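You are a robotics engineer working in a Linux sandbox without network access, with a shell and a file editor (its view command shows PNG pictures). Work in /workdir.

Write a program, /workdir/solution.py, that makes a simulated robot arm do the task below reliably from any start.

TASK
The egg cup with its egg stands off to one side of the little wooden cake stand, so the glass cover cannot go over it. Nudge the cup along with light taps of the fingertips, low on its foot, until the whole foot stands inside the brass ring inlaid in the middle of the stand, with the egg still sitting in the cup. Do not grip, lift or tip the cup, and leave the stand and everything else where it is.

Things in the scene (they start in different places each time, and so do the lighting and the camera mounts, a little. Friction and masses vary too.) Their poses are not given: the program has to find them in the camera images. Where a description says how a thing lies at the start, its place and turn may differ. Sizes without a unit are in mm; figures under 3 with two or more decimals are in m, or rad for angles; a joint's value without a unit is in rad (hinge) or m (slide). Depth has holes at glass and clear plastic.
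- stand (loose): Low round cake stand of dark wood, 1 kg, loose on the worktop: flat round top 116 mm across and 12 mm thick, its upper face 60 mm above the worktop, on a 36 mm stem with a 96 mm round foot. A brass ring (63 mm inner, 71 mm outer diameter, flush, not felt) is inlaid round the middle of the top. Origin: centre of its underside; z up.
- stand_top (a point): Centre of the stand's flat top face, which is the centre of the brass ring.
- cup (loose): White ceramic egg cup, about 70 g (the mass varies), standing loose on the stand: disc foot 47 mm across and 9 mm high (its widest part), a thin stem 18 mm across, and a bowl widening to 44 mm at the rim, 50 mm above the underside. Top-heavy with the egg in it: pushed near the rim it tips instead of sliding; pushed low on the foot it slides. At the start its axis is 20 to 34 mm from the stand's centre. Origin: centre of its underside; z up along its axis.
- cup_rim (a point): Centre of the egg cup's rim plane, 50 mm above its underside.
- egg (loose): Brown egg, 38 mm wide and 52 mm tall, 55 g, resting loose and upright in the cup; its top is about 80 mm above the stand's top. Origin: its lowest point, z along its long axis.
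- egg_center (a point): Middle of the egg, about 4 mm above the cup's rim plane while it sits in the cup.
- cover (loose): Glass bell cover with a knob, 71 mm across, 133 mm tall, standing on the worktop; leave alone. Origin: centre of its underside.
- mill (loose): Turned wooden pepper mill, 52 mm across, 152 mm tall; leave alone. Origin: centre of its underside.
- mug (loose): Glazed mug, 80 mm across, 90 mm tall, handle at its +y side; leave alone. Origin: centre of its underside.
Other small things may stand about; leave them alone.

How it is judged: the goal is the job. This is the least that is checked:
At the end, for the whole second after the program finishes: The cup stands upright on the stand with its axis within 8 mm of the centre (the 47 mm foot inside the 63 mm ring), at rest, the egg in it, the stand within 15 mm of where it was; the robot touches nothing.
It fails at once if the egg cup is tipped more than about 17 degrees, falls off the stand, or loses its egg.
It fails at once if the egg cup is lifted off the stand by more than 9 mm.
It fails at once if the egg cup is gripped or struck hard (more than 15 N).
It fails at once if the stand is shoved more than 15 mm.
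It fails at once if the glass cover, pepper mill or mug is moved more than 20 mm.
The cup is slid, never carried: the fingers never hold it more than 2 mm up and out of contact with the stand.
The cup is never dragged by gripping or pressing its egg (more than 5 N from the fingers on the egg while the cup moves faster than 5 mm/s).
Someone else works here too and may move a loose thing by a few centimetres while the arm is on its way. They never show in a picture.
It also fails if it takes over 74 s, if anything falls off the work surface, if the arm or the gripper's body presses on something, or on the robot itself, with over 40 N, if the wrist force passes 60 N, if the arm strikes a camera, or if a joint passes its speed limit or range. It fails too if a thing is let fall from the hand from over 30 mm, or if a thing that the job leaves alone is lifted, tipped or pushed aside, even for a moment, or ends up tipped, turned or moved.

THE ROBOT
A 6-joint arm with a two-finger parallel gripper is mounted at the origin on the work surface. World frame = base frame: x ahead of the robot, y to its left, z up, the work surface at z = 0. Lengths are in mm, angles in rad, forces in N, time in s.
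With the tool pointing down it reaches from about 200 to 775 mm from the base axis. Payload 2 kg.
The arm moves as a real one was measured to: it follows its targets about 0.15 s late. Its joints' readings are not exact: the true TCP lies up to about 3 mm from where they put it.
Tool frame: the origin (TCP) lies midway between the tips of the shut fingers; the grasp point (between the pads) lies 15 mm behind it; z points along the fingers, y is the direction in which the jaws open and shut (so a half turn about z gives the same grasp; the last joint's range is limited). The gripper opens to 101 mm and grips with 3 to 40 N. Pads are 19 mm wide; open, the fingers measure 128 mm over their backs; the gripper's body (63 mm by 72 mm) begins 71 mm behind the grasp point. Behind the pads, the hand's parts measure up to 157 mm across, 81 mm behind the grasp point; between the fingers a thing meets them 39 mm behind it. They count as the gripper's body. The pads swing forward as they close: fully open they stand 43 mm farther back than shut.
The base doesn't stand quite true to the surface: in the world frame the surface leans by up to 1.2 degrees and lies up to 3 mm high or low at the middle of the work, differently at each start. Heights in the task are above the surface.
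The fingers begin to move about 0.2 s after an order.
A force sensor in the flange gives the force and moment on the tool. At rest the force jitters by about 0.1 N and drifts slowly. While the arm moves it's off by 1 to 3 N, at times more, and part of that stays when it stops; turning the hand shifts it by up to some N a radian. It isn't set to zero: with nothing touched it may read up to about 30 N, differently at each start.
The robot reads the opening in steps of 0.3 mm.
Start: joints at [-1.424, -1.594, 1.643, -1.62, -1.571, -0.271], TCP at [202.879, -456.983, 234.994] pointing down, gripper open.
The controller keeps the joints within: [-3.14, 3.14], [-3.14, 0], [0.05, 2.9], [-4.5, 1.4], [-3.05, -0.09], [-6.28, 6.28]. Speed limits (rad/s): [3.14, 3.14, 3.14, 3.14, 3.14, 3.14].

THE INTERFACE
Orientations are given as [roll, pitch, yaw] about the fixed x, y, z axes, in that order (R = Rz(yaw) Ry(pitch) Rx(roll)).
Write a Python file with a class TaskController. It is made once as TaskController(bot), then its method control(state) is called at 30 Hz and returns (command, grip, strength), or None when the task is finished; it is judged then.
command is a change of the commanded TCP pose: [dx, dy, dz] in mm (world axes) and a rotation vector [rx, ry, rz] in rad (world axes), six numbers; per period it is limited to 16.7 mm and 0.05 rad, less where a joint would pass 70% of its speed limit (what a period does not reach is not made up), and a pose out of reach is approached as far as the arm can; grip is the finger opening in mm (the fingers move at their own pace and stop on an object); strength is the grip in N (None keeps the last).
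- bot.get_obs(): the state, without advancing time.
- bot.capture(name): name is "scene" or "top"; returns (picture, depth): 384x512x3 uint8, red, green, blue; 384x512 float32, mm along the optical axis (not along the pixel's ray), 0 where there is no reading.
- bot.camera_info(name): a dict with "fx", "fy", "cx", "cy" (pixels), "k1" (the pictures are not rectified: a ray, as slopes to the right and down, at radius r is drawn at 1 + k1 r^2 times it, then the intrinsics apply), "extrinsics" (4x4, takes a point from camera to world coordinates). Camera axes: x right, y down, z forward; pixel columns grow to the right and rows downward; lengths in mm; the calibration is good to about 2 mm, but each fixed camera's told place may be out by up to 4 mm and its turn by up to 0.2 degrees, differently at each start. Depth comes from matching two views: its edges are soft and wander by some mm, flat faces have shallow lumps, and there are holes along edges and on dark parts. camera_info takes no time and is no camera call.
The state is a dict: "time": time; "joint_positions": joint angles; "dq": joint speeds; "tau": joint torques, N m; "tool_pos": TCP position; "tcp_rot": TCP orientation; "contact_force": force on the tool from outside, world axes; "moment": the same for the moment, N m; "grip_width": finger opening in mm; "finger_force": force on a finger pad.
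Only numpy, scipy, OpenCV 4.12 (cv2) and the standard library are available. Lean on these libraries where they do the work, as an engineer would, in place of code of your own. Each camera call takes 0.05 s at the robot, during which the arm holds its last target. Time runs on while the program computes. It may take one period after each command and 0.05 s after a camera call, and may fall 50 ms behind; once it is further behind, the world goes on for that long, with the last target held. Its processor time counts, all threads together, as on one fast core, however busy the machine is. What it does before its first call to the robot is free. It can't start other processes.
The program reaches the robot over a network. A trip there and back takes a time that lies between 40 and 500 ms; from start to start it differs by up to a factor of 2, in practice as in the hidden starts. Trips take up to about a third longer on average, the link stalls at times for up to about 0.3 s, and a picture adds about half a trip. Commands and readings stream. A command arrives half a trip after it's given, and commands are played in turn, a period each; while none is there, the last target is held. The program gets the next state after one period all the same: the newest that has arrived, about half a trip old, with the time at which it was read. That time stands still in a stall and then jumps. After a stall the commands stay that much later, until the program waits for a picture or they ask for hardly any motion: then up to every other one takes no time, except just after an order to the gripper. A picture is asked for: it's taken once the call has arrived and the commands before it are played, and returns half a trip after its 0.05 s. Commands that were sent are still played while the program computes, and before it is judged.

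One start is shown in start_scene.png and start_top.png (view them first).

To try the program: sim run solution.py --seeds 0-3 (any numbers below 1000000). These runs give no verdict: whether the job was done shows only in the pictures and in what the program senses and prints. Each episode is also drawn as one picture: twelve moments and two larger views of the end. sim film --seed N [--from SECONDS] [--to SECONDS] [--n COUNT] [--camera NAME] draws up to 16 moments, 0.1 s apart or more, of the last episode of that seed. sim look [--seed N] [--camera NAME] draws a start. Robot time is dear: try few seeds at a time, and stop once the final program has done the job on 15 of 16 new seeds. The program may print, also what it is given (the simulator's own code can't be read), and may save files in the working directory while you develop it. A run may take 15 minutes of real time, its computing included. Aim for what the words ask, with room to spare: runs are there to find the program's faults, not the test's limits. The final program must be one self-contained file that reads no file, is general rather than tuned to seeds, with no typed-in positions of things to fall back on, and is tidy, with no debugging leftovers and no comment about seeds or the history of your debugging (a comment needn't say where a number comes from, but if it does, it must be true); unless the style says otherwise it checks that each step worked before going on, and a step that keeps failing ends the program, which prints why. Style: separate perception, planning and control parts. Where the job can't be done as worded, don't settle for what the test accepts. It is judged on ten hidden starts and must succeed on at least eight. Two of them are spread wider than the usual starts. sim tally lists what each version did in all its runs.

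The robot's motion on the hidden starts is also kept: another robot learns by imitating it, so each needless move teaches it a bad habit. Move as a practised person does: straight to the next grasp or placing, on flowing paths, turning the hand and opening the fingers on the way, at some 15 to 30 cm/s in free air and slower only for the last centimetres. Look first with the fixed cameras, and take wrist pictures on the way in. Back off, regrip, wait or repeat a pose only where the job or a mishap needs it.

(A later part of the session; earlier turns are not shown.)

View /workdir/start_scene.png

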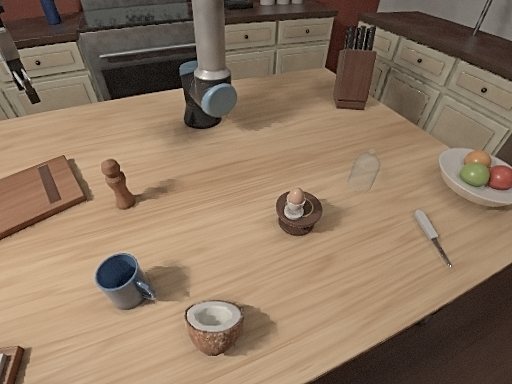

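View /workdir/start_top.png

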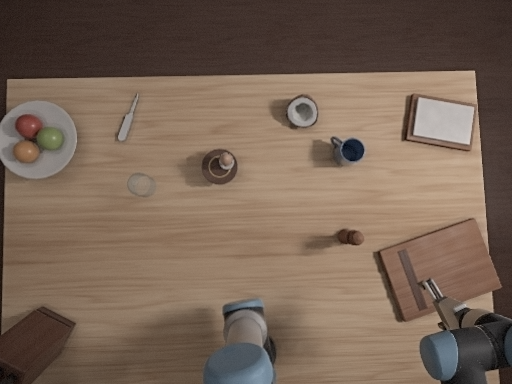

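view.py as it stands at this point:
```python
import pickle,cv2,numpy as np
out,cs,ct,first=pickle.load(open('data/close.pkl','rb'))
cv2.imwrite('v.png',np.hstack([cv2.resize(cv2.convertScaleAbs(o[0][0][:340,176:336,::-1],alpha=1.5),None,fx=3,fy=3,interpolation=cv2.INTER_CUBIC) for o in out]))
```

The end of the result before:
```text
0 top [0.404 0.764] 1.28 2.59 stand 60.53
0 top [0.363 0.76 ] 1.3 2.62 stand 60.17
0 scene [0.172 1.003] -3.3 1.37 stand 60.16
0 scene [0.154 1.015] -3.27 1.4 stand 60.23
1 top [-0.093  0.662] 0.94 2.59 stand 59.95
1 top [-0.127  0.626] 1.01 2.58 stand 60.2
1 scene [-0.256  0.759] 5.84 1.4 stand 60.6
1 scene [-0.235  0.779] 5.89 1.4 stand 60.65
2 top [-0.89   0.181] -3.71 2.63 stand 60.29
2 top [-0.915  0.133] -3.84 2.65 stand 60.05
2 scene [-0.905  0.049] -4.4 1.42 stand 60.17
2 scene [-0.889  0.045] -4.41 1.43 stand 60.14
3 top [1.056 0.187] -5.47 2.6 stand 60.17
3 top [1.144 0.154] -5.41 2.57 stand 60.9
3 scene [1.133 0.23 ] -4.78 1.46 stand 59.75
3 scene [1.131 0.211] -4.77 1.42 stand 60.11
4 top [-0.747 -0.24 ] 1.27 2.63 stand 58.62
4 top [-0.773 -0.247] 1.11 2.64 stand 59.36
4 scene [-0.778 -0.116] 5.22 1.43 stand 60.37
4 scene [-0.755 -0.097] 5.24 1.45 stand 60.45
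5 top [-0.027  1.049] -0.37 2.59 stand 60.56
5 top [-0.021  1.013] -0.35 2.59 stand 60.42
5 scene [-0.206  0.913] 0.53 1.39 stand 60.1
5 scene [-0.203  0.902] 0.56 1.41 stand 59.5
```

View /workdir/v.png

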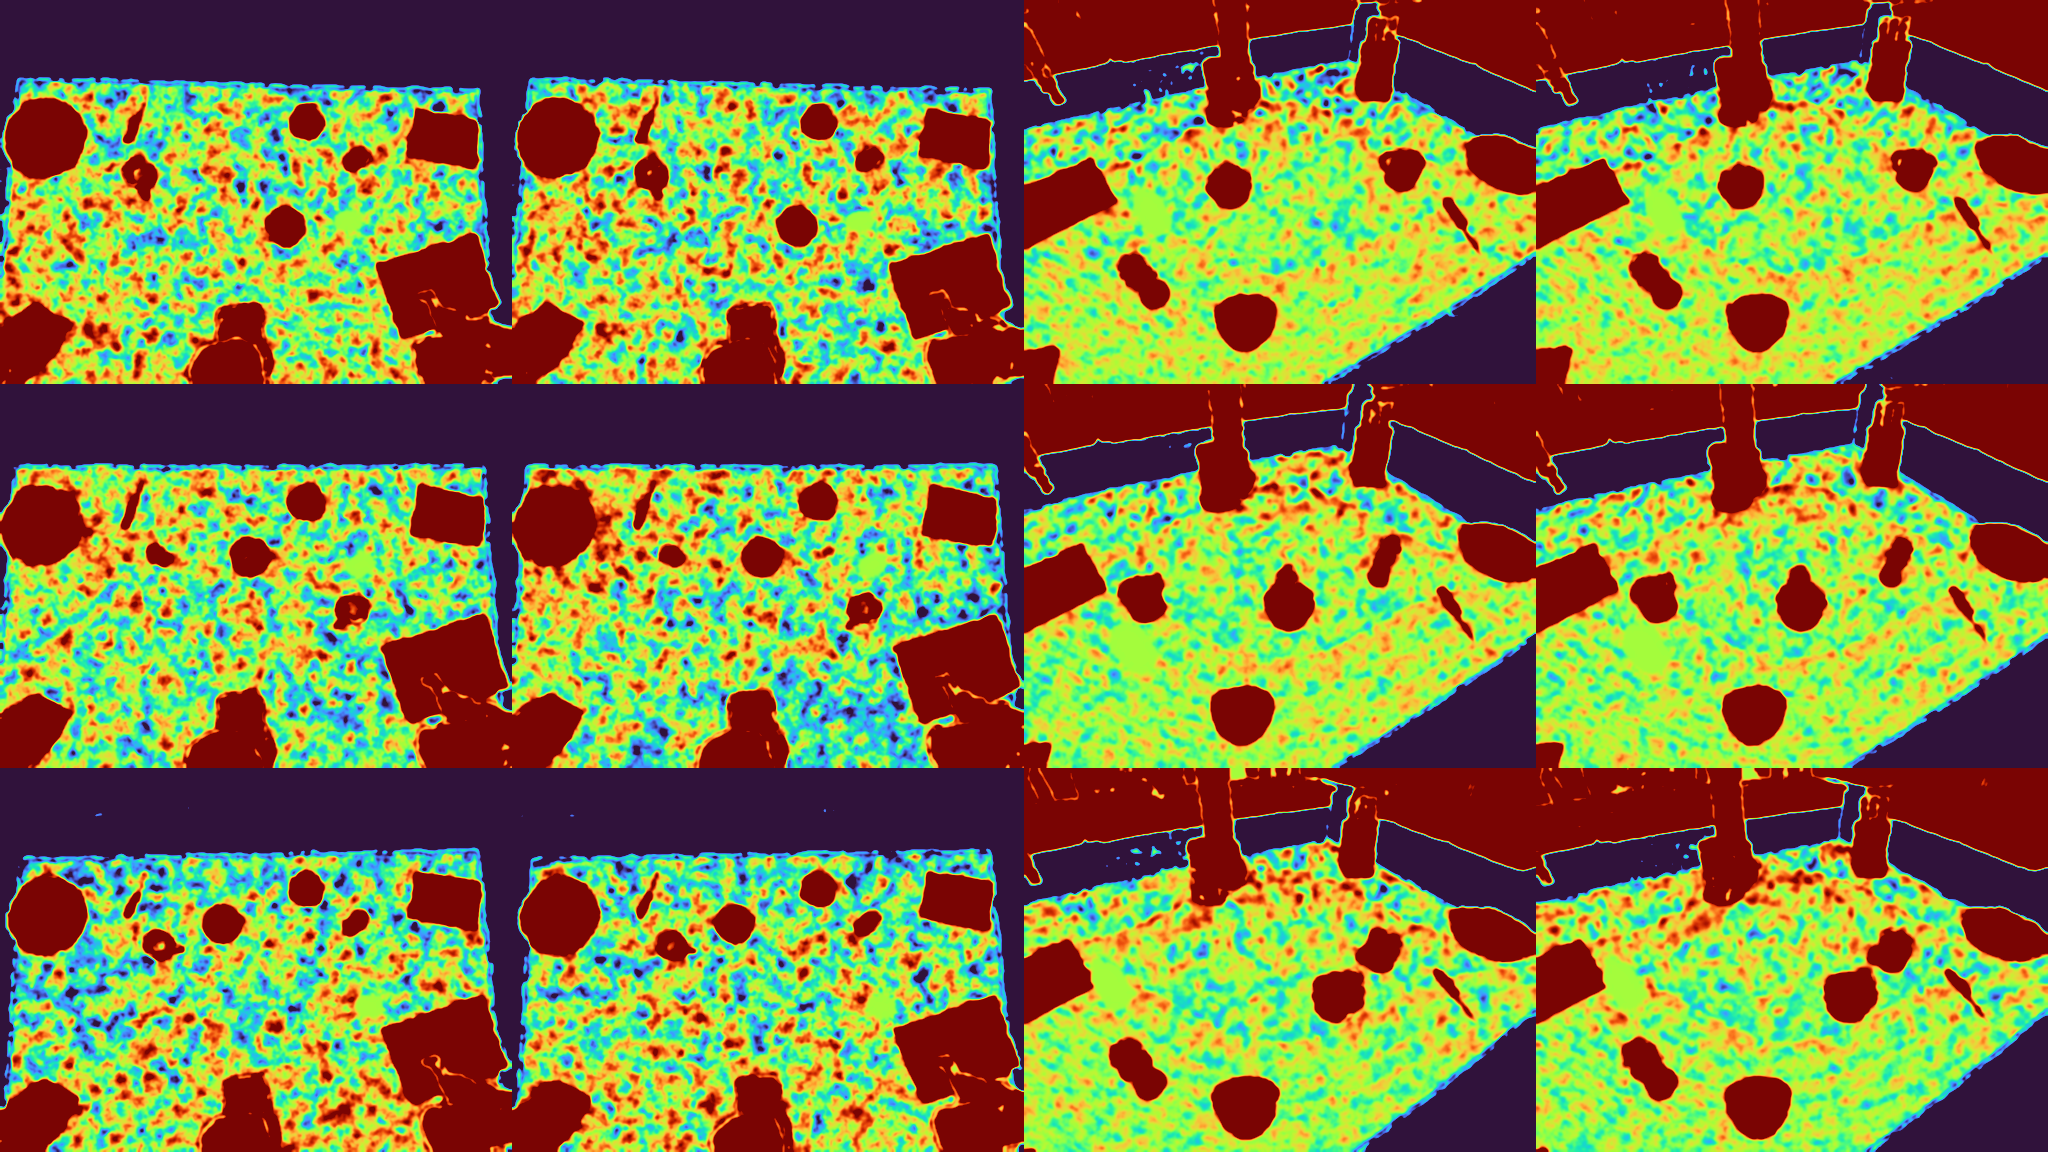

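```bash
cd /workdir; cat > an2.py <<'E'
import pickle,cv2,numpy as np
from scipy.spatial.transform import Rotation as Rot
np.set_printoptions(precision=1,suppress=True,linewidth=170)
exec(open('an.py').read().split('rows=[]')[0].split('\n',3)[3])
out,cs,ct,first=pickle.load(open('data/close.pkl','rb'))
ims=[]
for (im,dp),_,o in out:
    R=Rot.from_euler('xyz',o['tcp_rot']).as_matrix();P=(cloud(dp,cs)-o['tool_pos'])@R
    print('cam in tool',(cs['extrinsics'][:3,3]-o['tool_pos'])@R)
    m=(dp>0)&(dp<260)&(abs(P[...,0])<60)&(abs(P[...,1])<60)
    Q=P[m];ax=0 if len(ims)<2 else 1
    for z in range(0,-220,-10):
        q=Q[(abs(Q[:,2]-z)<3)&(abs(Q[:,1-ax])<(30 if ax==0 else 12))]
        if len(q):print(z,np.percentile(q[:,ax],[10,30,50,70,90]),end=' | ')
    print()
    ims.append(0)
E
python3 an2.py
```

```text
cam in tool [190.  -0. -85.]
0 [0.6 2.4 4.3 5.3 7.3] | -10 [13.  13.9 14.3 14.8 15.3] | -20 [12.6 13.8 14.2 14.7 15.4] | -30 [12.4 13.6 14.2 14.6 15.3] | -40 [ 7.  10.2 10.7 11.1 12.3] | -50 [ 9.1 10.3 10.9 12.1 14.6] | -60 [ 9.3 10.7 13.7 14.3 14.9] | -70 [ 9.4 11.2 13.9 14.4 15. ] | -80 [ 9.4 11.3 13.8 14.4 14.9] | -90 [ 9.3 10.6 13.7 14.3 14.8] | -100 [10.8 14.3 16.2 17.7 18.5] | -110 [17.1 17.6 18.  18.3 18.8] | -120 [17.1 17.7 18.  18.4 18.8] | -130 [17.2 17.6 18.  18.3 18.7] | -140 [17.5 18.3 19.  20.2 21.5] | -150 [21.  21.5 21.8 22.1 22.6] | -160 [20.9 21.4 21.8 22.1 22.6] | -170 [20.9 21.4 21.7 22.  22.5] | -180 [20.8 21.3 21.7 22.  22.5] | -190 [20.8 21.3 21.6 22.  22.5] | -200 [19.8 20.4 20.8 21.1 21.6] | -210 [18.2 19.9 20.1 20.5 21. ] | 
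cam in tool [190.   0. -85.]
0 [-6.3 -4.  -0.5  0.4  2.3] | -10 [ 9.2 13.4 14.1 14.6 15.1] | -20 [10.8 13.5 14.1 14.6 15.3] | -30 [ 9.1 13.5 14.2 14.7 15.3] | -40 [ 7.3 10.6 11.3 13.1 14.6] | -50 [ 8.7 10.  10.5 10.9 11.5] | -60 [ 3.3  9.5 10.2 12.3 14.5] | -70 [ 0.3  9.6 10.6 14.  14.8] | -80 [ 4.   9.7 11.1 14.2 14.9] | -90 [ 7.2  9.9 13.1 14.1 14.9] | -100 [10.2 14.  15.4 17.6 18.4] | -110 [17.2 17.6 18.  18.4 18.8] | -120 [17.2 17.7 18.  18.4 18.9] | -130 [17.1 17.6 18.  18.3 18.8] | -140 [17.6 18.2 19.  20.2 21.4] | -150 [20.9 21.4 21.8 22.2 22.6] | -160 [20.9 21.4 21.7 22.1 22.6] | -170 [20.9 21.4 21.7 22.  22.5] | -180 [20.8 21.3 21.7 22.  22.5] | -190 [20.8 21.3 21.6 22.  22.5] | -200 [19.9 20.4 20.8 21.1 21.6] | -210 [17.9 19.9 20.3 20.5 21.1] | 
cam in tool [  34.  -186.9  -84.9]
0 [-17.3 -16.5 -15.8 -14.9 -10.1] | -10 [-30.6 -30.2 -29.8 -29.4 -21.3] | -20 [-30.8 -30.3 -30.  -29.5 -28.8] | -30 [-31.  -30.5 -30.1 -29.7 -28.4] | -40 [-35.7 -34.6 -33.5 -27.7  12. ] | -50 [-40.6 -39.7 -38.8 -37.7   1.9] | -60 [-44.4 -43.4 -42.7 -42.    6.7] | -70 [-41.9 -39.9 -29.1 -21.7   6.2] | -80 [-38.9 -37.1 -25.9 -19.2  -0.8] | -90 [-36.  -33.7 -21.1 -16.    4.5] | -100 [-32.6 -30.3 -28.8 -23.1 -15.7] | -110 [-33.5 -32.9 -32.3 -31.8 -31.1] | -120 [-37.2 -36.5 -35.9 -35.4 -34.7] | -130 [-38.2 -37.8 -37.4 -37.1 -36.6] | -140 [-39.  -38.1 -37.6 -37.2 -36.7] | -150 [-39.9 -39.5 -39.2 -38.9 -38.3] | -160 [-40.1 -39.5 -39.2 -38.8 -38.3] | -170 [-40.  -39.6 -39.2 -38.8 -38.4] | -180 [-40.  -39.5 -39.1 -38.8 -38.2] | -190 [-40.  -39.5 -39.1 -38.8 -38.3] | -200 [-34.2 -34.2 -34.2 -34.2 -34.2] | 
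cam in tool [  34.  -186.9  -85. ]
0 [-10.5  -8.2  -5.5  -4.5  -2.2] | -10 [-17.9 -17.4 -17.  -16.7 -16. ] | -20 [-17.8 -17.4 -17.1 -16.8 -16.3] | -30 [-19.2 -18.1 -17.6 -17.1 -16.4] | -40 [-23.7 -22.7 -22.  -17.5  -0.6] | -50 [-29.1 -28.4 -27.5 -26.6 -24.7] | -60 [-31.3 -30.1 -29.1 -27.3 -15.5] | -70 [-31.1 -28.6 -18.9 -16.9  -7.9] | -80 [-30.5 -28.1 -18.2 -16.3  -7.1] | -90 [-30.3 -28.2 -18.4 -15.9 -13.8] | -100 [-30.  -29.3 -28.6 -23.8 -16.2] | -110 [-33.6 -32.7 -32.3 -31.9 -31.1] | -120 [-37.2 -36.5 -36.  -35.5 -34.9] | -130 [-38.3 -37.8 -37.5 -37.1 -36.6] | -140 [-38.9 -38.1 -37.6 -37.3 -36.7] | -150 [-40.  -39.5 -39.2 -38.8 -38.3] | -160 [-40.  -39.6 -39.2 -38.9 -38.4] | -170 [-40.  -39.5 -39.2 -38.9 -38.4] | -180 [-40.  -39.5 -39.3 -38.9 -38.3] | -190 [-39.9 -39.5 -39.2 -38.8 -38.4] | -200 [-34.2 -34.2 -34.2 -34.2 -34.2] |
```

```bash
cd /workdir; cat > an3.py <<'E'
import pickle,cv2,numpy as np
from scipy.spatial.transform import Rotation as Rot
out,cs,ct,first=pickle.load(open('data/close.pkl','rb'))
E=cs['extrinsics']
def proj(P):
    q=(P-E[:3,3])@E[:3,:3];x=q[...,:2]/q[...,2:];x=x*(1+cs['k1']*(x*x).sum(-1,keepdims=True))
    return x*cs['fx']+[cs['cx'],cs['cy']]
# pixel -> tool plane
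def bp(i,u,v,ax,val):
    o=out[i][2];R=Rot.from_euler('xyz',o['tcp_rot']).as_matrix()
    u=(u%480+.5)/3-.5+176;v=(v+.5)/3-.5
    xd=np.array([u-cs['cx'],v-cs['cy']])/cs['fx'];x=xd
    for _ in range(9):x=xd/(1+cs['k1']*x@x)
    d=R.T@E[:3,:3]@np.r_[x,1];c=R.T@(E[:3,3]+3.7*E[:3,2]-o['tool_pos'])
    return (c+d*(val-c[ax])/d[ax]).round(1)
for name,i,pts,ax,val in [
 ('pad',0,[(165,930),(286,930),(165,785),(286,785)],0,9),
 ('pad26',1,[(588,920),(650,920),(762,920),(825,920),(588,775)],0,9),
 ('finger',0,[(162,810),(122,737),(290,810),(327,735),(200,750),(250,750)],0,6),
 ('link',0,[(97,700),(165,700),(130,733),(103,500),(180,500),(272,500),(347,500),(353,700),(286,700)],0,10.5),
 ('link26',1,[(518,690),(586,700),(550,722),(575,502),(645,503),(765,503),(835,503),(893,690),(826,700)],0,10.5),
 ('inner',0,[(210,545),(243,545),(200,735),(250,735)],0,6),
 ('inner26',1,[(687,545),(725,545),(628,735),(785,735)],0,6),
 ('dark',0,[(107,498),(345,498),(68,385),(385,385),(72,315),(380,315)],0,14),
 ('silver',0,[(58,305),(390,305),(60,60),(388,60),(90,290),(365,290),(90,42),(365,42),(220,315)],0,16),
 ('neck',0,[(108,20),(338,20)],0,16),
 ('padside',3,[(1632,937),(1720,937),(1722,790)],1,-12),
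 ('fingerside',3,[(1648,760),(1712,760)],1,-22),
 ('linkside',3,[(1634,700),(1740,700)],1,-26),
 ('darkside',3,[(1622,350),(1768,350)],1,-33.5),
 ('silverside',3,[(1620,200),(1780,200),(1700,270)],1,-34)]:
    print(name,*[bp(i,u,v,ax,val) for u,v in pts])
E
python3 an3.py
```

```text
pad [ 9.  15.9 -5.1] [  9.  -10.9  -5.1] [  9.   15.8 -37.6] [  9.  -10.9 -37.6]
pad26 [ 9.  28.6 -7.3] [ 9.  14.9 -7.4] [  9.  -10.   -7.4] [  9.  -23.9  -7.3] [  9.   28.4 -39.7]
finger [  6.   16.7 -31.1] [  6.   25.6 -47.6] [  6.  -11.9 -31.2] [  6.  -20.2 -48. ] [  6.    8.2 -44.7] [  6.   -3.  -44.7]
link [ 10.5  30.4 -56.6] [ 10.5  15.6 -56.6] [ 10.5  23.2 -49.4] [  10.5   29.1 -100.1] [  10.5   12.3 -100.1] [  10.5   -7.7 -100.1] [  10.5  -24.  -100.1] [ 10.5 -25.3 -56.6] [ 10.5 -10.7 -56.6]
link26 [ 10.5  43.4 -58.7] [ 10.5  28.6 -56.6] [ 10.5  36.4 -51.7] [ 10.5  30.9 -99.7] [ 10.5  15.7 -99.4] [ 10.5 -10.4 -99.4] [ 10.5 -25.7 -99.5] [ 10.5 -38.4 -58.7] [ 10.5 -23.7 -56.6]
inner [  6.    5.9 -90.5] [  6.   -1.4 -90.5] [  6.    8.2 -48. ] [  6.  -3. -48.]
inner26 [  6.    6.7 -90.5] [  6.   -1.8 -90.4] [  6.   19.9 -48. ] [  6.  -15.2 -48. ]
dark [  14.    27.7 -100.3] [  14.   -23.1 -100.3] [  14.    36.1 -124.5] [  14.   -31.7 -124.5] [  14.    35.3 -139.6] [  14.   -30.7 -139.6]
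silver [  16.    37.9 -141.2] [  16.   -32.5 -141.1] [  16.    38.2 -195. ] [  16.   -32.7 -195. ] [  16.    31.1 -144.3] [  16.   -27.2 -144.3] [  16.    31.7 -199. ] [  16.   -27.7 -199. ] [  16.     3.5 -138.9]
neck [  16.    27.9 -204. ] [  16.   -21.9 -203.9]
padside [ 12.  -12.   -5.8] [ -7.4 -12.   -4.2] [ -7.8 -12.  -36.8]
fingerside [  9.9 -22.  -46.5] [ -3.3 -22.  -45.9]
linkside [ 13.3 -26.  -59.4] [ -8.1 -26.  -58.8]
darkside [  16.5  -33.5 -125.9] [ -11.8  -33.5 -127.3]
silverside [  17.   -34.  -154.2] [ -14.2  -34.  -156.8] [   1.7  -34.  -141.8]
```

```bash
cd /workdir; cat > view.py <<'E'
import pickle,cv2,numpy as np,sys
D=[pickle.load(open(f'data/g{k}.pkl','rb')) for k in range(6)]
S=[(205,180),(265,205),(320,222),(226,207),(248,202),(280,165)]
a=[];b=[];c=[];h=26
for d,(u,v) in zip(D,S):
    im=d['scene'][0][0][v-h:v+h,u-h:u+h].astype('f4')
    r=lambda x:cv2.resize(np.clip(x,0,255).astype('u1'),(320,320),interpolation=cv2.INTER_CUBIC)
    a.append(r(im[...,::-1]*1.3))
    b.append(r(np.dstack([(im[...,2]-.55*im[...,0])*3+30]*3)))
    c.append(r(np.dstack([im[...,2]*1.4]*3)))
cv2.imwrite('v.png',np.vstack([np.hstack(x) for x in(a,b,c)]))
E
python3 view.py
```

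View /workdir/v.png

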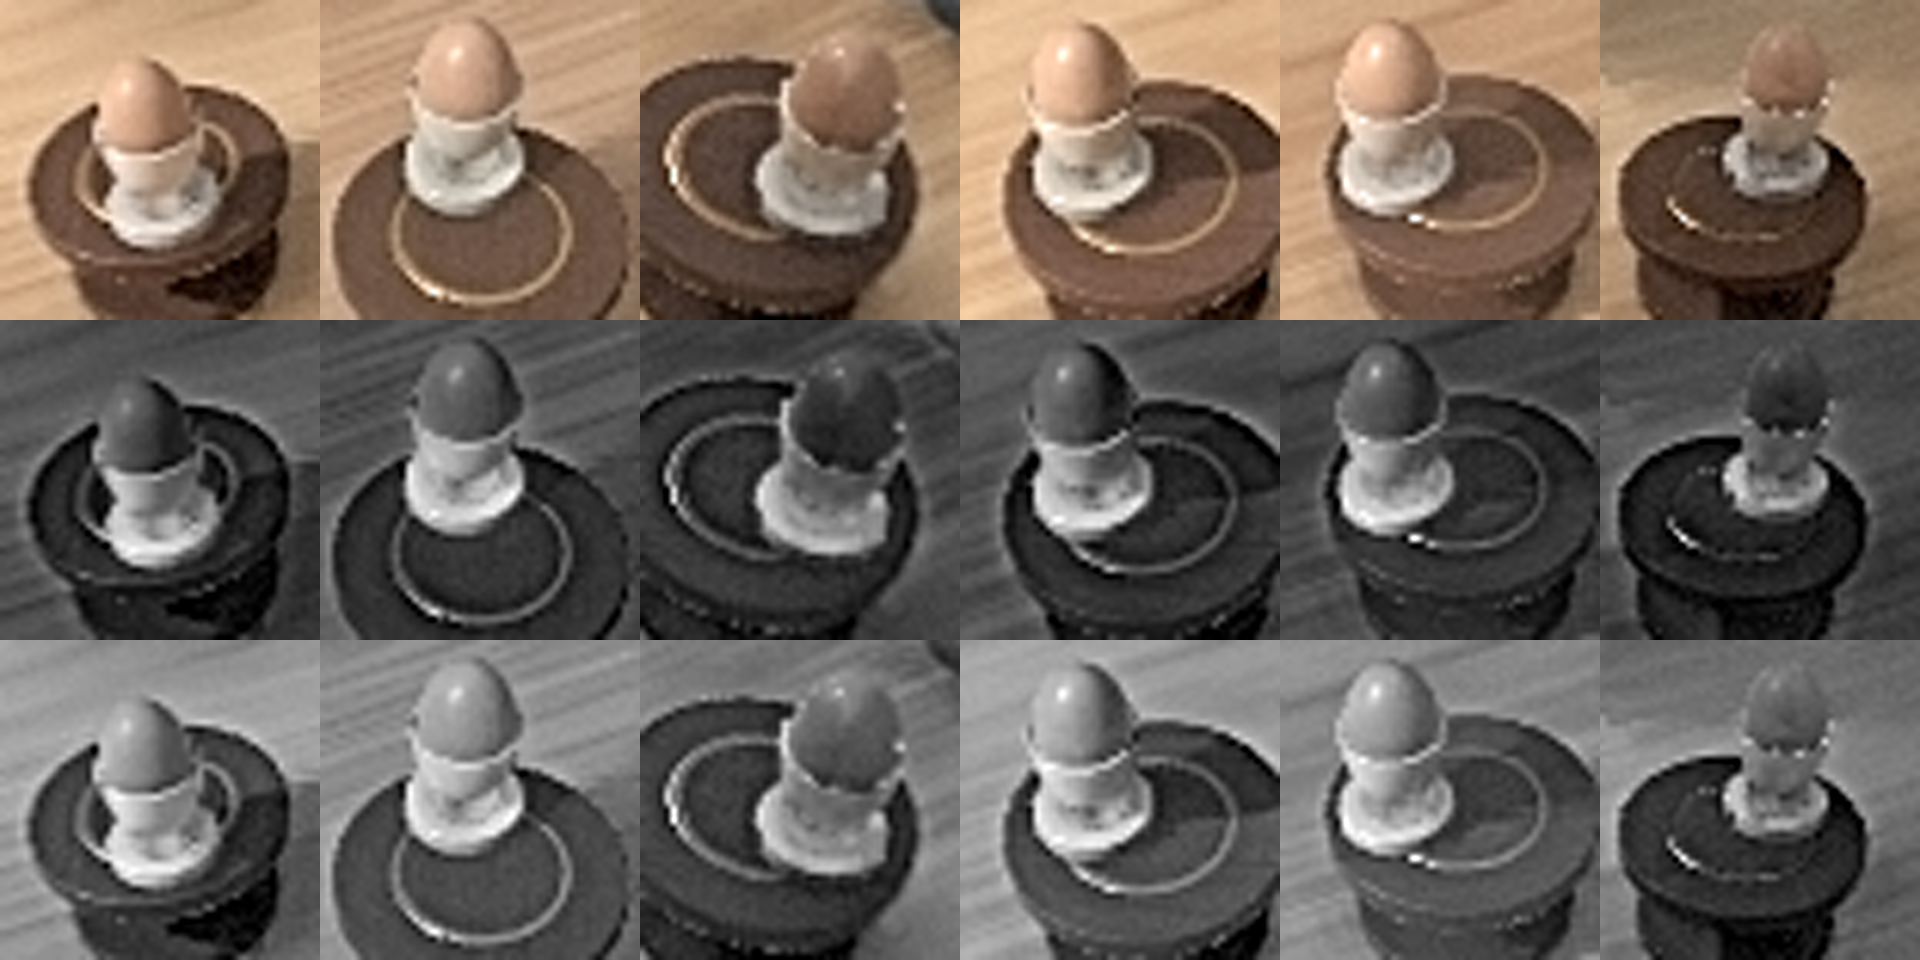

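```bash
cd /workdir; cat > part1.py <<'E'
"""Nudge an egg cup into the brass ring of a cake stand with light taps of the fingertips.

The hand stands nearly upright with its fingers a little apart, so that the two tips cradle the
cup's foot from behind and it cannot slip off sideways. The foot is only 9 mm high, which is less
than the cameras' and the arm's errors together; so the hand is found in the same picture as the
stand and the cup, and the taps are aimed by the difference.

Lengths are in mm, angles in rad, forces in N, times in s.
"""
from dataclasses import dataclass

import cv2
import numpy as np
from scipy import ndimage
from scipy.interpolate import BPoly
from scipy.optimize import least_squares
from scipy.spatial.transform import Rotation, Slerp

cv2.setNumThreads(1)


class StepFailed(Exception):
    """A step did not work; the message says why."""


def unit(v):
    return v / np.linalg.norm(v, axis=-1, keepdims=True)


# ---------------------------------------------------------------------------------------------
# Shapes. A shape is a list of convex parts, a part an array of its corner points.
# ---------------------------------------------------------------------------------------------

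STAND_RADIUS, STAND_HEIGHT = 58.0, 60.0
RING_RADIUS = 33.5
FOOT_RADIUS = 23.5
EGG_TOP = 80.0
PAD_HALF_WIDTH = 9.5


def circle(radius, z, count=48):
    angle = np.linspace(0, 2 * np.pi, count, endpoint=False)
    return np.c_[radius * np.cos(angle), radius * np.sin(angle), np.full(count, float(z))]


def turned(*profile):
    """A solid of revolution from (radius, height) pairs."""
    return np.vstack([circle(radius, z) for radius, z in profile])


def slab(half_width, *profile):
    """A (y, z) polygon drawn out along x."""
    return np.array([(x, y, z) for x in (-half_width, half_width) for y, z in profile], float)


# Origin of the stand's parts: the middle of its top face. Of the cup's: the middle of its underside.
STAND_TOP = turned((STAND_RADIUS, -1), (STAND_RADIUS, -11))
STAND_FOOT = turned((48, -59), (48, -52))
CUP_FOOT = turned((FOOT_RADIUS, 0.5), (FOOT_RADIUS, 7))
CUP_BOWL = turned((9, 20), (17, 30), (21, 42), (22, 50))
EGG = turned((19, 54), (17, 65), (12, 74), (4, 79.5))
MIRROR_Y = np.array([1.0, -1.0, 1.0])


def pad_setback(opening):
    """How far the tips stand behind the TCP: each finger swings on a 55 mm link."""
    link, shut = 55.0, 3.2
    return np.sqrt(link ** 2 - shut ** 2) - np.sqrt(link ** 2 - (shut + opening / 2) ** 2)


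def hand_shape(opening):
    """The gripper in the tool frame: (fingers and links, body)."""
    swing = np.array([0.0, opening / 2, -pad_setback(opening)])
    pad = slab(10, (0, 0), (13.3, 0), (13.3, -32), (0, -32)) + swing
    finger = slab(6.6, (4, -32), (14, -26), (27, -50), (5.6, -50), (5.6, -40)) + swing
    knuckle = slab(10.7, *(circle(7.4, 0, 12)[:, :2] + (20.5, -51.5))) + swing
    outer = np.vstack([knuckle, slab(10.7, (9, -107), (26, -107))])
    inner = np.vstack([slab(6.6, (5.6, -43), (14, -43)) + swing, slab(6.6, (2, -98), (11, -98))])
    one_side = [pad, finger, outer, inner]
    lower = slab(14.2, (25.4, -95), (33.9, -119.4), (33.9, -135))
    upper = np.vstack([slab(18, (29.5, -138), (29.5, -194)), slab(15, (35.5, -135), (35.5, -191))])
    body = [np.vstack([half, half * MIRROR_Y]) for half in (lower, upper)]
    return one_side + [part * MIRROR_Y for part in one_side], body


def hand_faces():
    """Points well inside the flat faces of the gripper's body, and their normals (tool frame)."""
    points, normals = [], []
    for axis, offset, half_span, z_range in ((0, 18.0, 24, (-186, -144)), (0, 14.3, 21, (-130, -108)),
                                             (1, 35.5, 6, (-184, -146))):
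        for side in (-1, 1):
            normal, across = side * np.eye(3)[axis], np.eye(3)[1 - axis]
            for s in np.arange(-half_span, half_span + 1, 3):
                for z in np.arange(*z_range, 3):
                    points.append(offset * normal + s * across + (0, 0, z))
                    normals.append(normal)
    return np.array(points), np.array(normals)


HAND_FACE_POINTS, HAND_FACE_NORMALS = hand_faces()


# ---------------------------------------------------------------------------------------------
# Perception
# ---------------------------------------------------------------------------------------------

class Camera:
    def __init__(self, info, size=(384, 512)):
        self.matrix = np.array([[info["fx"], 0, info["cx"]], [0, info["fy"], info["cy"]], [0, 0, 1]])
        self.distortion = np.array([info["k1"], 0, 0, 0])
        extrinsics = np.asarray(info["extrinsics"], float)
        self.rotation, self.position = extrinsics[:3, :3], extrinsics[:3, 3]
        pixels = np.mgrid[:size[0], :size[1]][::-1].reshape(2, -1).T.astype(float)
        slopes = cv2.undistortPoints(pixels[:, None], self.matrix, self.distortion).reshape(*size, 2)
        self.rays = (np.dstack([slopes, np.ones(size)]) @ self.rotation.T).astype(np.float32)

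    def depth_of(self, points):
        return (points - self.position) @ self.rotation[:, 2]

    def project(self, points):
        local = (points - self.position) @ self.rotation
        slopes = local[:, :2] / local[:, 2:]
        slopes = slopes * (1 + self.distortion[0] * (slopes ** 2).sum(1, keepdims=True))
        return slopes * np.diag(self.matrix)[:2] + self.matrix[:2, 2]

    def covers(self, parts, pixels, margin):
        """Which of the pixels lie within `margin` pixels of any part's image."""
        covered = np.zeros(len(pixels), bool)
        for part in parts:
            hull = cv2.convexHull(self.project(part).astype(np.float32))[:, 0]
            normals = outward_normals(np.roll(hull, -1, 0) - hull)
            covered |= (pixels @ normals.T - (hull * normals).sum(1)).max(1) < margin
        return covered


def outward_normals(sides):
    return np.c_[sides[:, 1], -sides[:, 0]] / (np.linalg.norm(sides, axis=1, keepdims=True) + 1e-9)


class View:
    """One picture with its depth, as world points and as the channels the fits use."""

    def __init__(self, camera, picture, depth):
        self.camera, self.depth = camera, depth
        self.points = camera.rays * depth[..., None] + camera.position.astype(np.float32)
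        self.colour = cv2.GaussianBlur(picture.astype(np.float32), (0, 0), 0.6)
        self.brightness = self.colour.mean(2)
        self.whiteness = 2 * (self.colour[..., 2] - 0.55 * self.colour[..., 0])


@dataclass
class Surface:
    """The worktop: a point on it and a frame whose z axis is its normal."""
    origin: np.ndarray
    frame: np.ndarray

    @property
    def up(self):
        return self.frame[:, 2]

    def height(self, points):
        return (points - self.origin) @ self.up

    def at_height(self, point, height):
        return point + (height - self.height(point)) * self.up

    def place(self, parts, position):
        return [part @ self.frame.T + position for part in parts]


@dataclass
class Scene:
    surface: Surface
    stand: np.ndarray       # middle of the stand's top face
    cup: np.ndarray         # middle of the cup's underside

    @property
    def off_centre(self):
        return np.linalg.norm(self.stand - self.cup)


def fit_surface(view, around=None):
    """Fit the worktop's plane: within the arm's reach, or round a given point."""
    points = view.points[::3, ::3][view.depth[::3, ::3] > 0].astype(float)
    centre, radius = (np.zeros(2), 750) if around is None else (around[:2], 260)
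    points = points[(np.linalg.norm(points[:, :2] - centre, axis=1) < radius) & (abs(points[:, 2]) < 30)]
    if len(points) < 300:
        raise StepFailed("the worktop is not in view")
    design = np.c_[points[:, :2] - centre, np.ones(len(points))]
    keep = np.ones(len(points), bool)
    for tolerance in (12, 8, 5, 5):
        plane = np.linalg.lstsq(design[keep], points[keep, 2], rcond=None)[0]
        keep = abs(design @ plane - points[:, 2]) < tolerance
    tilt = Rotation.from_rotvec([plane[1], -plane[0], 0])
    return Surface(np.r_[centre, plane[2]], tilt.as_matrix())


def rough_stand(view, surface, near=None):
    """Find, in the depth, a flat disc of the stand's size and height with a free edge."""
    cell, half = 4.0, (850 if near is None else 220)
    corner = (np.zeros(2) if near is None else near[:2]) - half
    points = view.points[view.depth > 0]
    level = points[abs(surface.height(points) - STAND_HEIGHT) < 6]
    edges = [np.arange(c, c + 2 * half + 1, cell) for c in corner]
    filled = (np.histogram2d(level[:, 0], level[:, 1], edges)[0] > 0).astype(np.float32)
    radius = np.hypot(*np.mgrid[-20:21, -20:21]) * cell
    disc = radius < STAND_RADIUS
    kernel = (disc * 1.0 - ((radius > STAND_RADIUS + 4) & (radius < 80))) / disc.sum()
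    score = cv2.filter2D(filled, -1, kernel, borderType=cv2.BORDER_CONSTANT)
    best = np.unravel_index(score.argmax(), score.shape)
    if score[best] < 0.35:
        raise StepFailed("the cake stand is not in view")
    return surface.at_height(np.r_[corner + (np.array(best) + 0.5) * cell, 0], STAND_HEIGHT)


def rough_cup(view, surface, stand, hand):
    """Find the cup's axis from the depth of the bowl and the egg above the stand."""
    local = (view.points[view.depth > 0] - stand) @ surface.frame
    local = local[(np.hypot(local[:, 0], local[:, 1]) < 75) & (local[:, 2] > 35) & (local[:, 2] < EGG_TOP + 5)]
    pixels = view.camera.project(local @ surface.frame.T + stand)
    local = local[~view.camera.covers(hand, pixels, 2)]
    if len(local) < 25:
        raise StepFailed("no egg cup is to be seen on the stand")
    radius = np.interp(local[:, 2], (30, 42, 50, 54, 65, 74, 80), (17, 21, 22, 19, 17, 12, 0))
    away = (stand - view.camera.position) @ surface.frame
    guess = np.median(local[:, :2], 0) + 15 * unit(away)[:2]
    fit = least_squares(lambda c: np.linalg.norm(local[:, :2] - c, axis=1) - radius, guess,
                        loss="cauchy", f_scale=3)
    return stand + surface.frame[:, :2] @ fit.x


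@dataclass
class Contour:
    """Points of a model where the picture should show an edge, and how to tell that edge."""
    points: np.ndarray
    normals: np.ndarray     # in the picture, pointing outward
    channel: np.ndarray
    kind: str               # "rise" or "fall" going outward, "any" change, or a bright "line"

    STEP = 0.25             # pixels between samples along a normal

    def response(self, camera, offsets):
        at = camera.project(self.points)[:, None] + self.normals[:, None] * offsets[:, None]
        profile = cv2.remap(self.channel, at.astype(np.float32), None, cv2.INTER_CUBIC,
                            borderMode=cv2.BORDER_REPLICATE)
        if self.kind == "line":
            return np.maximum(0, profile - ndimage.uniform_filter1d(profile, 17, axis=1)) * 2
        slope = ndimage.gaussian_filter1d(profile, 1.5, axis=1, order=1) / self.STEP
        if self.kind == "any":
            return np.sqrt((slope ** 2).mean(2))
        return np.maximum(0, slope if self.kind == "rise" else -slope)


def trace(camera, loop, hidden_by, margin):
    """Points a pixel apart along a closed loop, with normals, less those that are hidden."""
    loop = np.vstack([loop, loop[:1]])
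    sides = np.diff(camera.project(loop), axis=0)
    length = np.r_[0, np.cumsum(np.linalg.norm(sides, axis=1))]
    along = np.arange(0.5, length[-1], 1.0)
    points = np.stack([np.interp(along, length, axis) for axis in loop.T], 1)
    normals = outward_normals(sides)[np.searchsorted(length, along) - 1]
    seen = ~camera.covers(hidden_by, camera.project(points), margin)
    return points[seen], normals[seen]


def outline(camera, parts, hidden_by=(), margin=1.5):
    """The silhouette of the parts taken together: points on the model and normals in the picture."""
    pieces = []
    for index, part in enumerate(parts):
        hull = cv2.convexHull(camera.project(part).astype(np.float32), returnPoints=False)[:, 0]
        pieces.append(trace(camera, part[hull], [*parts[:index], *parts[index + 1:], *hidden_by], margin))
    return tuple(np.vstack(column) for column in zip(*pieces))


def fit_contours(camera, contours, axes, reach):
    """The shift along two axes, within `reach`, that lays the contours on the picture's edges.

    A grid search finds the best match; robust least squares on the nearest edges refines it.
    Returns the shift and the number of points that met an edge in its worst fixed direction.
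    """
    contours = [c for c in contours if len(c.points)]
    if not contours:
        return np.zeros(3), 0.0
    points = np.vstack([c.points for c in contours])
    normals = np.vstack([c.normals for c in contours])
    pixels = camera.project(points)
    gain = np.stack([((camera.project(points + axis) - pixels) * normals).sum(1) for axis in axes.T], 1)
    span = int((reach * abs(gain).sum(1).max() + 3) / Contour.STEP)
    offsets = np.arange(-span, span + 1) * Contour.STEP
    response = np.vstack([c.response(camera, offsets) for c in contours])
    strength = response / (response + 12)
    rows = np.arange(len(points))[:, None]

    grid = np.mgrid[-reach:reach + 0.5, -reach:reach + 0.5].reshape(2, -1)
    score = strength[rows, np.rint(gain @ grid / Contour.STEP).astype(int) + span].sum(0)
    shift = grid[:, score.argmax()]

    window = np.rint(gain @ shift / Contour.STEP).astype(int)[:, None] + span + np.arange(-5, 6)
    peak = response[rows, window].argmax(1)
    found = window[rows[:, 0], peak][:, None]
    weight = np.where((peak > 0) & (peak < 10), strength[rows, found][:, 0], 0)
    before, at, after = response[rows, found + (-1, 0, 1)].T
    between = 0.5 * (before - after) / np.minimum(before - 2 * at + after, -1e-6)
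    edge = offsets[found[:, 0]] + Contour.STEP * np.clip(between, -1, 1)
    start = shift.copy()
    shift = least_squares(lambda s: np.r_[weight * (gain @ s - edge), 0.02 * (s - start)], start,
                          loss="soft_l1", f_scale=0.2).x
    met = normals[(weight > 0.3) & (abs(gain @ shift - edge) < 0.7)]
    return axes @ shift, np.linalg.eigvalsh(met.T @ met)[0]


def fit_stand(view, surface, stand, hidden_by, reach):
    """Refine the stand's place on the outline of its top and foot and on the brass ring."""
    camera = view.camera
    top, foot, ring = surface.place([STAND_TOP, STAND_FOOT, circle(RING_RADIUS, 0)], stand)
    contours = [Contour(*outline(camera, [top, foot], hidden_by), view.brightness, "rise"),
                Contour(*outline(camera, [ring], hidden_by), view.brightness, "line")]
    shift, support = fit_contours(camera, contours, surface.frame[:, :2], reach)
    return stand + shift, support


def fit_cup(view, surface, cup, hidden_by, reach):
    """Refine the cup's place on the white outline of its foot and bowl."""
    foot, bowl, egg = surface.place([CUP_FOOT, CUP_BOWL, EGG], cup)
    contour = Contour(*outline(view.camera, [foot, bowl], [egg, *hidden_by], 1.0), view.whiteness, "fall")
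    shift, support = fit_contours(view.camera, [contour], surface.frame[:, :2], reach)
    return cup + shift, support


def placed_hand(position, rotation, opening):
    fingers, body = hand_shape(opening)
    return [rotation.apply(part) + position for part in fingers + body]


def locate_hand(view, position, rotation, opening):
    """Where the picture shows the TCP: the outline fixes it across the line of sight, depth along it."""
    camera = view.camera
    sight = unit(position + rotation.apply((0, 0, -100)) - camera.position)
    sideways = unit(np.cross(sight, (0, 0, 1)))
    across = np.c_[sideways, np.cross(sight, sideways)]
    wrist = turned((30, -196), (40, -240))
    normals = rotation.apply(HAND_FACE_NORMALS)
    for reach in (13, 2):
        contour = Contour(*outline(camera, placed_hand(position, rotation, opening),
                                   [rotation.apply(wrist) + position]), view.colour, "any")
        shift, support = fit_contours(camera, [contour], across, reach)
        position = position + shift

        points = rotation.apply(HAND_FACE_POINTS) + position
        column, row = np.rint(camera.project(points)).astype(int).T
        row, column = row.clip(0, view.depth.shape[0] - 1), column.clip(0, view.depth.shape[1] - 1)
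        facing = normals @ sight
        gap = ((view.points[row, column] - points) * normals).sum(1)
        usable = (facing < -0.3) & (view.depth[row, column] > 0) & (abs(gap) < 12)
        if usable.sum() < 25 or support < 8:
            raise StepFailed("the hand cannot be made out in the picture")
        position = position + sight * least_squares(lambda s: facing[usable] * s - gap[usable], 0.0,
                                                    loss="soft_l1", f_scale=1.5).x
    return position


def locate_scene(view, near=None, hand=()):
    """Find the worktop, the stand and the cup; `hand` is what of the robot may hide them."""
    surface = fit_surface(view, near)
    stand = rough_stand(view, surface, near)
    cup = rough_cup(view, surface, stand, hand)
    for reach in (9, 2):
        cup, cup_support = fit_cup(view, surface, cup, hand, reach)
        cup_parts = surface.place([CUP_FOOT, CUP_BOWL, EGG], cup)
        stand, stand_support = fit_stand(view, surface, stand, [*hand, *cup_parts], reach)
    if stand_support < 12 or cup_support < 3:
        raise StepFailed("the outlines of the stand and the cup cannot be made out")
    return Scene(surface, stand, cup)
E
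cat > t1.py <<'E'
import pickle,time
exec(open('part1.py').read())
np.set_printoptions(precision=1,suppress=True,linewidth=170)
_f=fit_contours;LOG=[]
def fit_contours(cam,cs,axes,reach):
    r=_f(cam,cs,axes,reach);LOG.append((np.vstack([c.points for c in cs])+r[0],r[1],r[0]));return r
def overlay(im,cam,centre,pts,h,size=320):
    u,v=np.rint(cam.project(centre[None])[0]).astype(int);k=size/(2*h)
    im=cv2.copyMakeBorder(im,100,100,100,100,cv2.BORDER_CONSTANT)
    o=cv2.resize(cv2.convertScaleAbs(im[v-h+100:v+h+100,u-h+100:u+h+100,::-1],alpha=1.3),(size,size),interpolation=cv2.INTER_CUBIC)
    for P,col in zip(pts,[(0,0,255),(0,255,0),(255,255,0)]):
        for p in cam.project(P):cv2.circle(o,tuple(np.rint(((p-(u-h,v-h)+.5)*k-.5)*8).astype(int).tolist()),8,col,-1,cv2.LINE_AA,3)
    return o
if __name__=='__main__':
  rows={'top':[],'scene':[]}
  for k in range(6):
    d=pickle.load(open(f'data/g{k}.pkl','rb'));near=None
    for n in('top','scene'):
        cam=Camera(d[n+'_info'])
        for j in range(2):
            t=time.time();v=View(cam,*d[n][j]);s=locate_scene(v,near)
            print(k,n,s.stand,s.cup-s.stand,round(s.off_centre,1),[round(l[1],1) for l in LOG[-4:]],LOG[-4][2],LOG[-3][2],round(time.time()-t,3))
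        near=s.stand
        rows[n].append(overlay(d[n][1][0],cam,s.stand,[LOG[-2][0],LOG[-1][0]],24 if n=='top' else 36))
  cv2.imwrite('v.png',np.vstack([np.hstack(r) for r in rows.values()]))
E
OMP_NUM_THREADS=1 python3 t1.py
```

View /workdir/v.png

```text
0 top [ 436.5 -111.6   59.5] [27.4 -4.3  0.1] 27.8 [np.float64(7.9), np.float64(65.4), np.float64(7.9), np.float64(67.2)] [0.6 0.3 0. ] [0.9 1.2 0. ] 0.063
0 top [ 436.4 -111.7   59.4] [27.4 -4.3  0.1] 27.7 [np.float64(7.9), np.float64(65.5), np.float64(7.9), np.float64(66.9)] [-0.1  0.5  0. ] [0.8 1.1 0. ] 0.047
0 scene [ 429.2 -110.7   54.6] [25.9 -4.8 -0. ] 26.4 [np.float64(10.5), np.float64(58.0), np.float64(9.3), np.float64(58.0)] [ 0.1 -0.2 -0. ] [-1.   4.   0.1] 0.035
0 scene [ 429.2 -110.7   54.6] [26.1 -4.7 -0. ] 26.5 [np.float64(10.2), np.float64(57.0), np.float64(9.7), np.float64(58.0)] [-0.2  0.4  0. ] [-1.   4.   0.1] 0.035
1 top [603.6   0.2  60.8] [-29.3   6.7   0.1] 30.1 [np.float64(9.0), np.float64(61.7), np.float64(9.0), np.float64(61.1)] [-0.3  0.3  0. ] [-0.5  0.9  0. ] 0.046
1 top [603.6   0.2  60.9] [-29.3   6.7   0.1] 30.1 [np.float64(9.0), np.float64(57.5), np.float64(9.0), np.float64(61.7)] [-1.  -0.6 -0. ] [-0.7  5.   0.1] 0.047
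1 scene [597.4  -2.4  65.4] [-31.5   7.5   0.2] 32.4 [np.float64(11.9), np.float64(80.6), np.float64(12.5), np.float64(81.3)] [-1.4  0.1  0. ] [-0.4  0.3  0. ] 0.043
1 scene [597.4  -2.4  65.4] [-31.6   7.6   0.2] 32.5 [np.float64(11.9), np.float64(81.6), np.float64(12.2), np.float64(81.6)] [-2.1 -0.3  0. ] [-0.5  4.3  0.1] 0.044
2 top [662.7 101.3  53.6] [23.   7.8 -0.4] 24.3 [np.float64(11.1), np.float64(36.0), np.float64(11.1), np.float64(35.4)] [-1.8 -2.5  0. ] [-2.2  1.4  0. ] 0.042
2 top [662.7 101.3  53.5] [23.1  7.8 -0.4] 24.3 [np.float64(11.1), np.float64(37.8), np.float64(11.1), np.float64(35.4)] [-1.7 -3.5  0. ] [-2.2 -2.6  0. ] 0.042
2 scene [663.4  95.5  53.2] [19.3 11.7 -0.3] 22.6 [np.float64(18.0), np.float64(75.9), np.float64(18.4), np.float64(74.5)] [-3.6  3.8  0.1] [-2.2  0.3  0. ] 0.04
2 scene [663.3  95.6  53.1] [19.3 11.5 -0.3] 22.4 [np.float64(17.9), np.float64(75.9), np.float64(17.9), np.float64(76.3)] [-3.6  4.6  0.1] [-2.2  0.4  0. ] 0.038
3 top [558.5 -85.   55.4] [-11.8 -18.9  -0.3] 22.3 [np.float64(8.0), np.float64(72.6), np.float64(8.0), np.float64(73.0)] [-2.1 -1.3 -0. ] [3.6 3.2 0.1] 0.042
3 top [558.5 -85.1  55.5] [-11.8 -18.8  -0.3] 22.2 [np.float64(8.0), np.float64(73.0), np.float64(8.0), np.float64(72.9)] [-3.4 -0.4 -0.1] [ 3.6 -0.9  0.1] 0.044
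3 scene [556.2 -82.4  56. ] [-16.8 -17.4  -0.4] 24.2 [np.float64(14.9), np.float64(71.1), np.float64(14.7), np.float64(74.8)] [-4.6 -0.3 -0.1] [-3.1  0.8 -0.1] 0.04
3 scene [556.2 -82.4  56. ] [-16.9 -17.3  -0.4] 24.2 [np.float64(13.3), np.float64(71.8), np.float64(14.9), np.float64(74.3)] [-3.8  0.8 -0.1] [-3.1  0.8 -0.1] 0.041
4 top [526.3   7.7  60.7] [ -7.  -27.7   0.2] 28.5 [np.float64(6.0), np.float64(72.0), np.float64(6.1), np.float64(71.3)] [-3.   2.1  0. ] [-2.5 -0.6  0. ] 0.045
4 top [526.3   7.7  60.6] [ -7.  -27.7   0.2] 28.6 [np.float64(6.0), np.float64(72.0), np.float64(6.1), np.float64(72.1)] [-3.  -0.3  0. ] [-2.5 -0.6  0. ] 0.045
4 scene [526.3   8.2  64.8] [-10.6 -26.    0.2] 28.1 [np.float64(11.1), np.float64(62.8), np.float64(9.3), np.float64(65.5)] [-2.6 -0.5  0. ] [-2.9  2.4  0. ] 0.04
4 scene [526.3   8.3  64.8] [-10.2 -26.2   0.2] 28.1 [np.float64(11.1), np.float64(67.5), np.float64(10.0), np.float64(67.6)] [-2.2 -0.6  0. ] [-2.8  2.4  0. ] 0.038
5 top [464.8 111.2  61.7] [-5.5 19.7  0.4] 20.5 [np.float64(7.1), np.float64(75.2), np.float64(7.1), np.float64(74.8)] [-5.4 -3.2 -0.1] [-3.2  0.4  0. ] 0.045
5 top [464.9 111.2  61.5] [-5.7 19.8  0.4] 20.6 [np.float64(7.1), np.float64(75.0), np.float64(7.1), np.float64(75.2)] [-3.5 -2.  -0. ] [0.9 0.3 0. ] 0.045
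5 scene [466.4 108.8  62.5] [-7.3 20.7  0.4] 21.9 [np.float64(9.2), np.float64(61.5), np.float64(10.2), np.float64(62.6)] [-0.6  0.8  0. ] [-0.9  4.7  0.1] 0.041
5 scene [466.4 108.9  62.5] [-7.2 20.6  0.4] 21.8 [np.float64(10.8), np.float64(61.0), np.float64(10.1), np.float64(62.1)] [0.1 2.  0. ] [-0.8  4.7  0.1] 0.042
```

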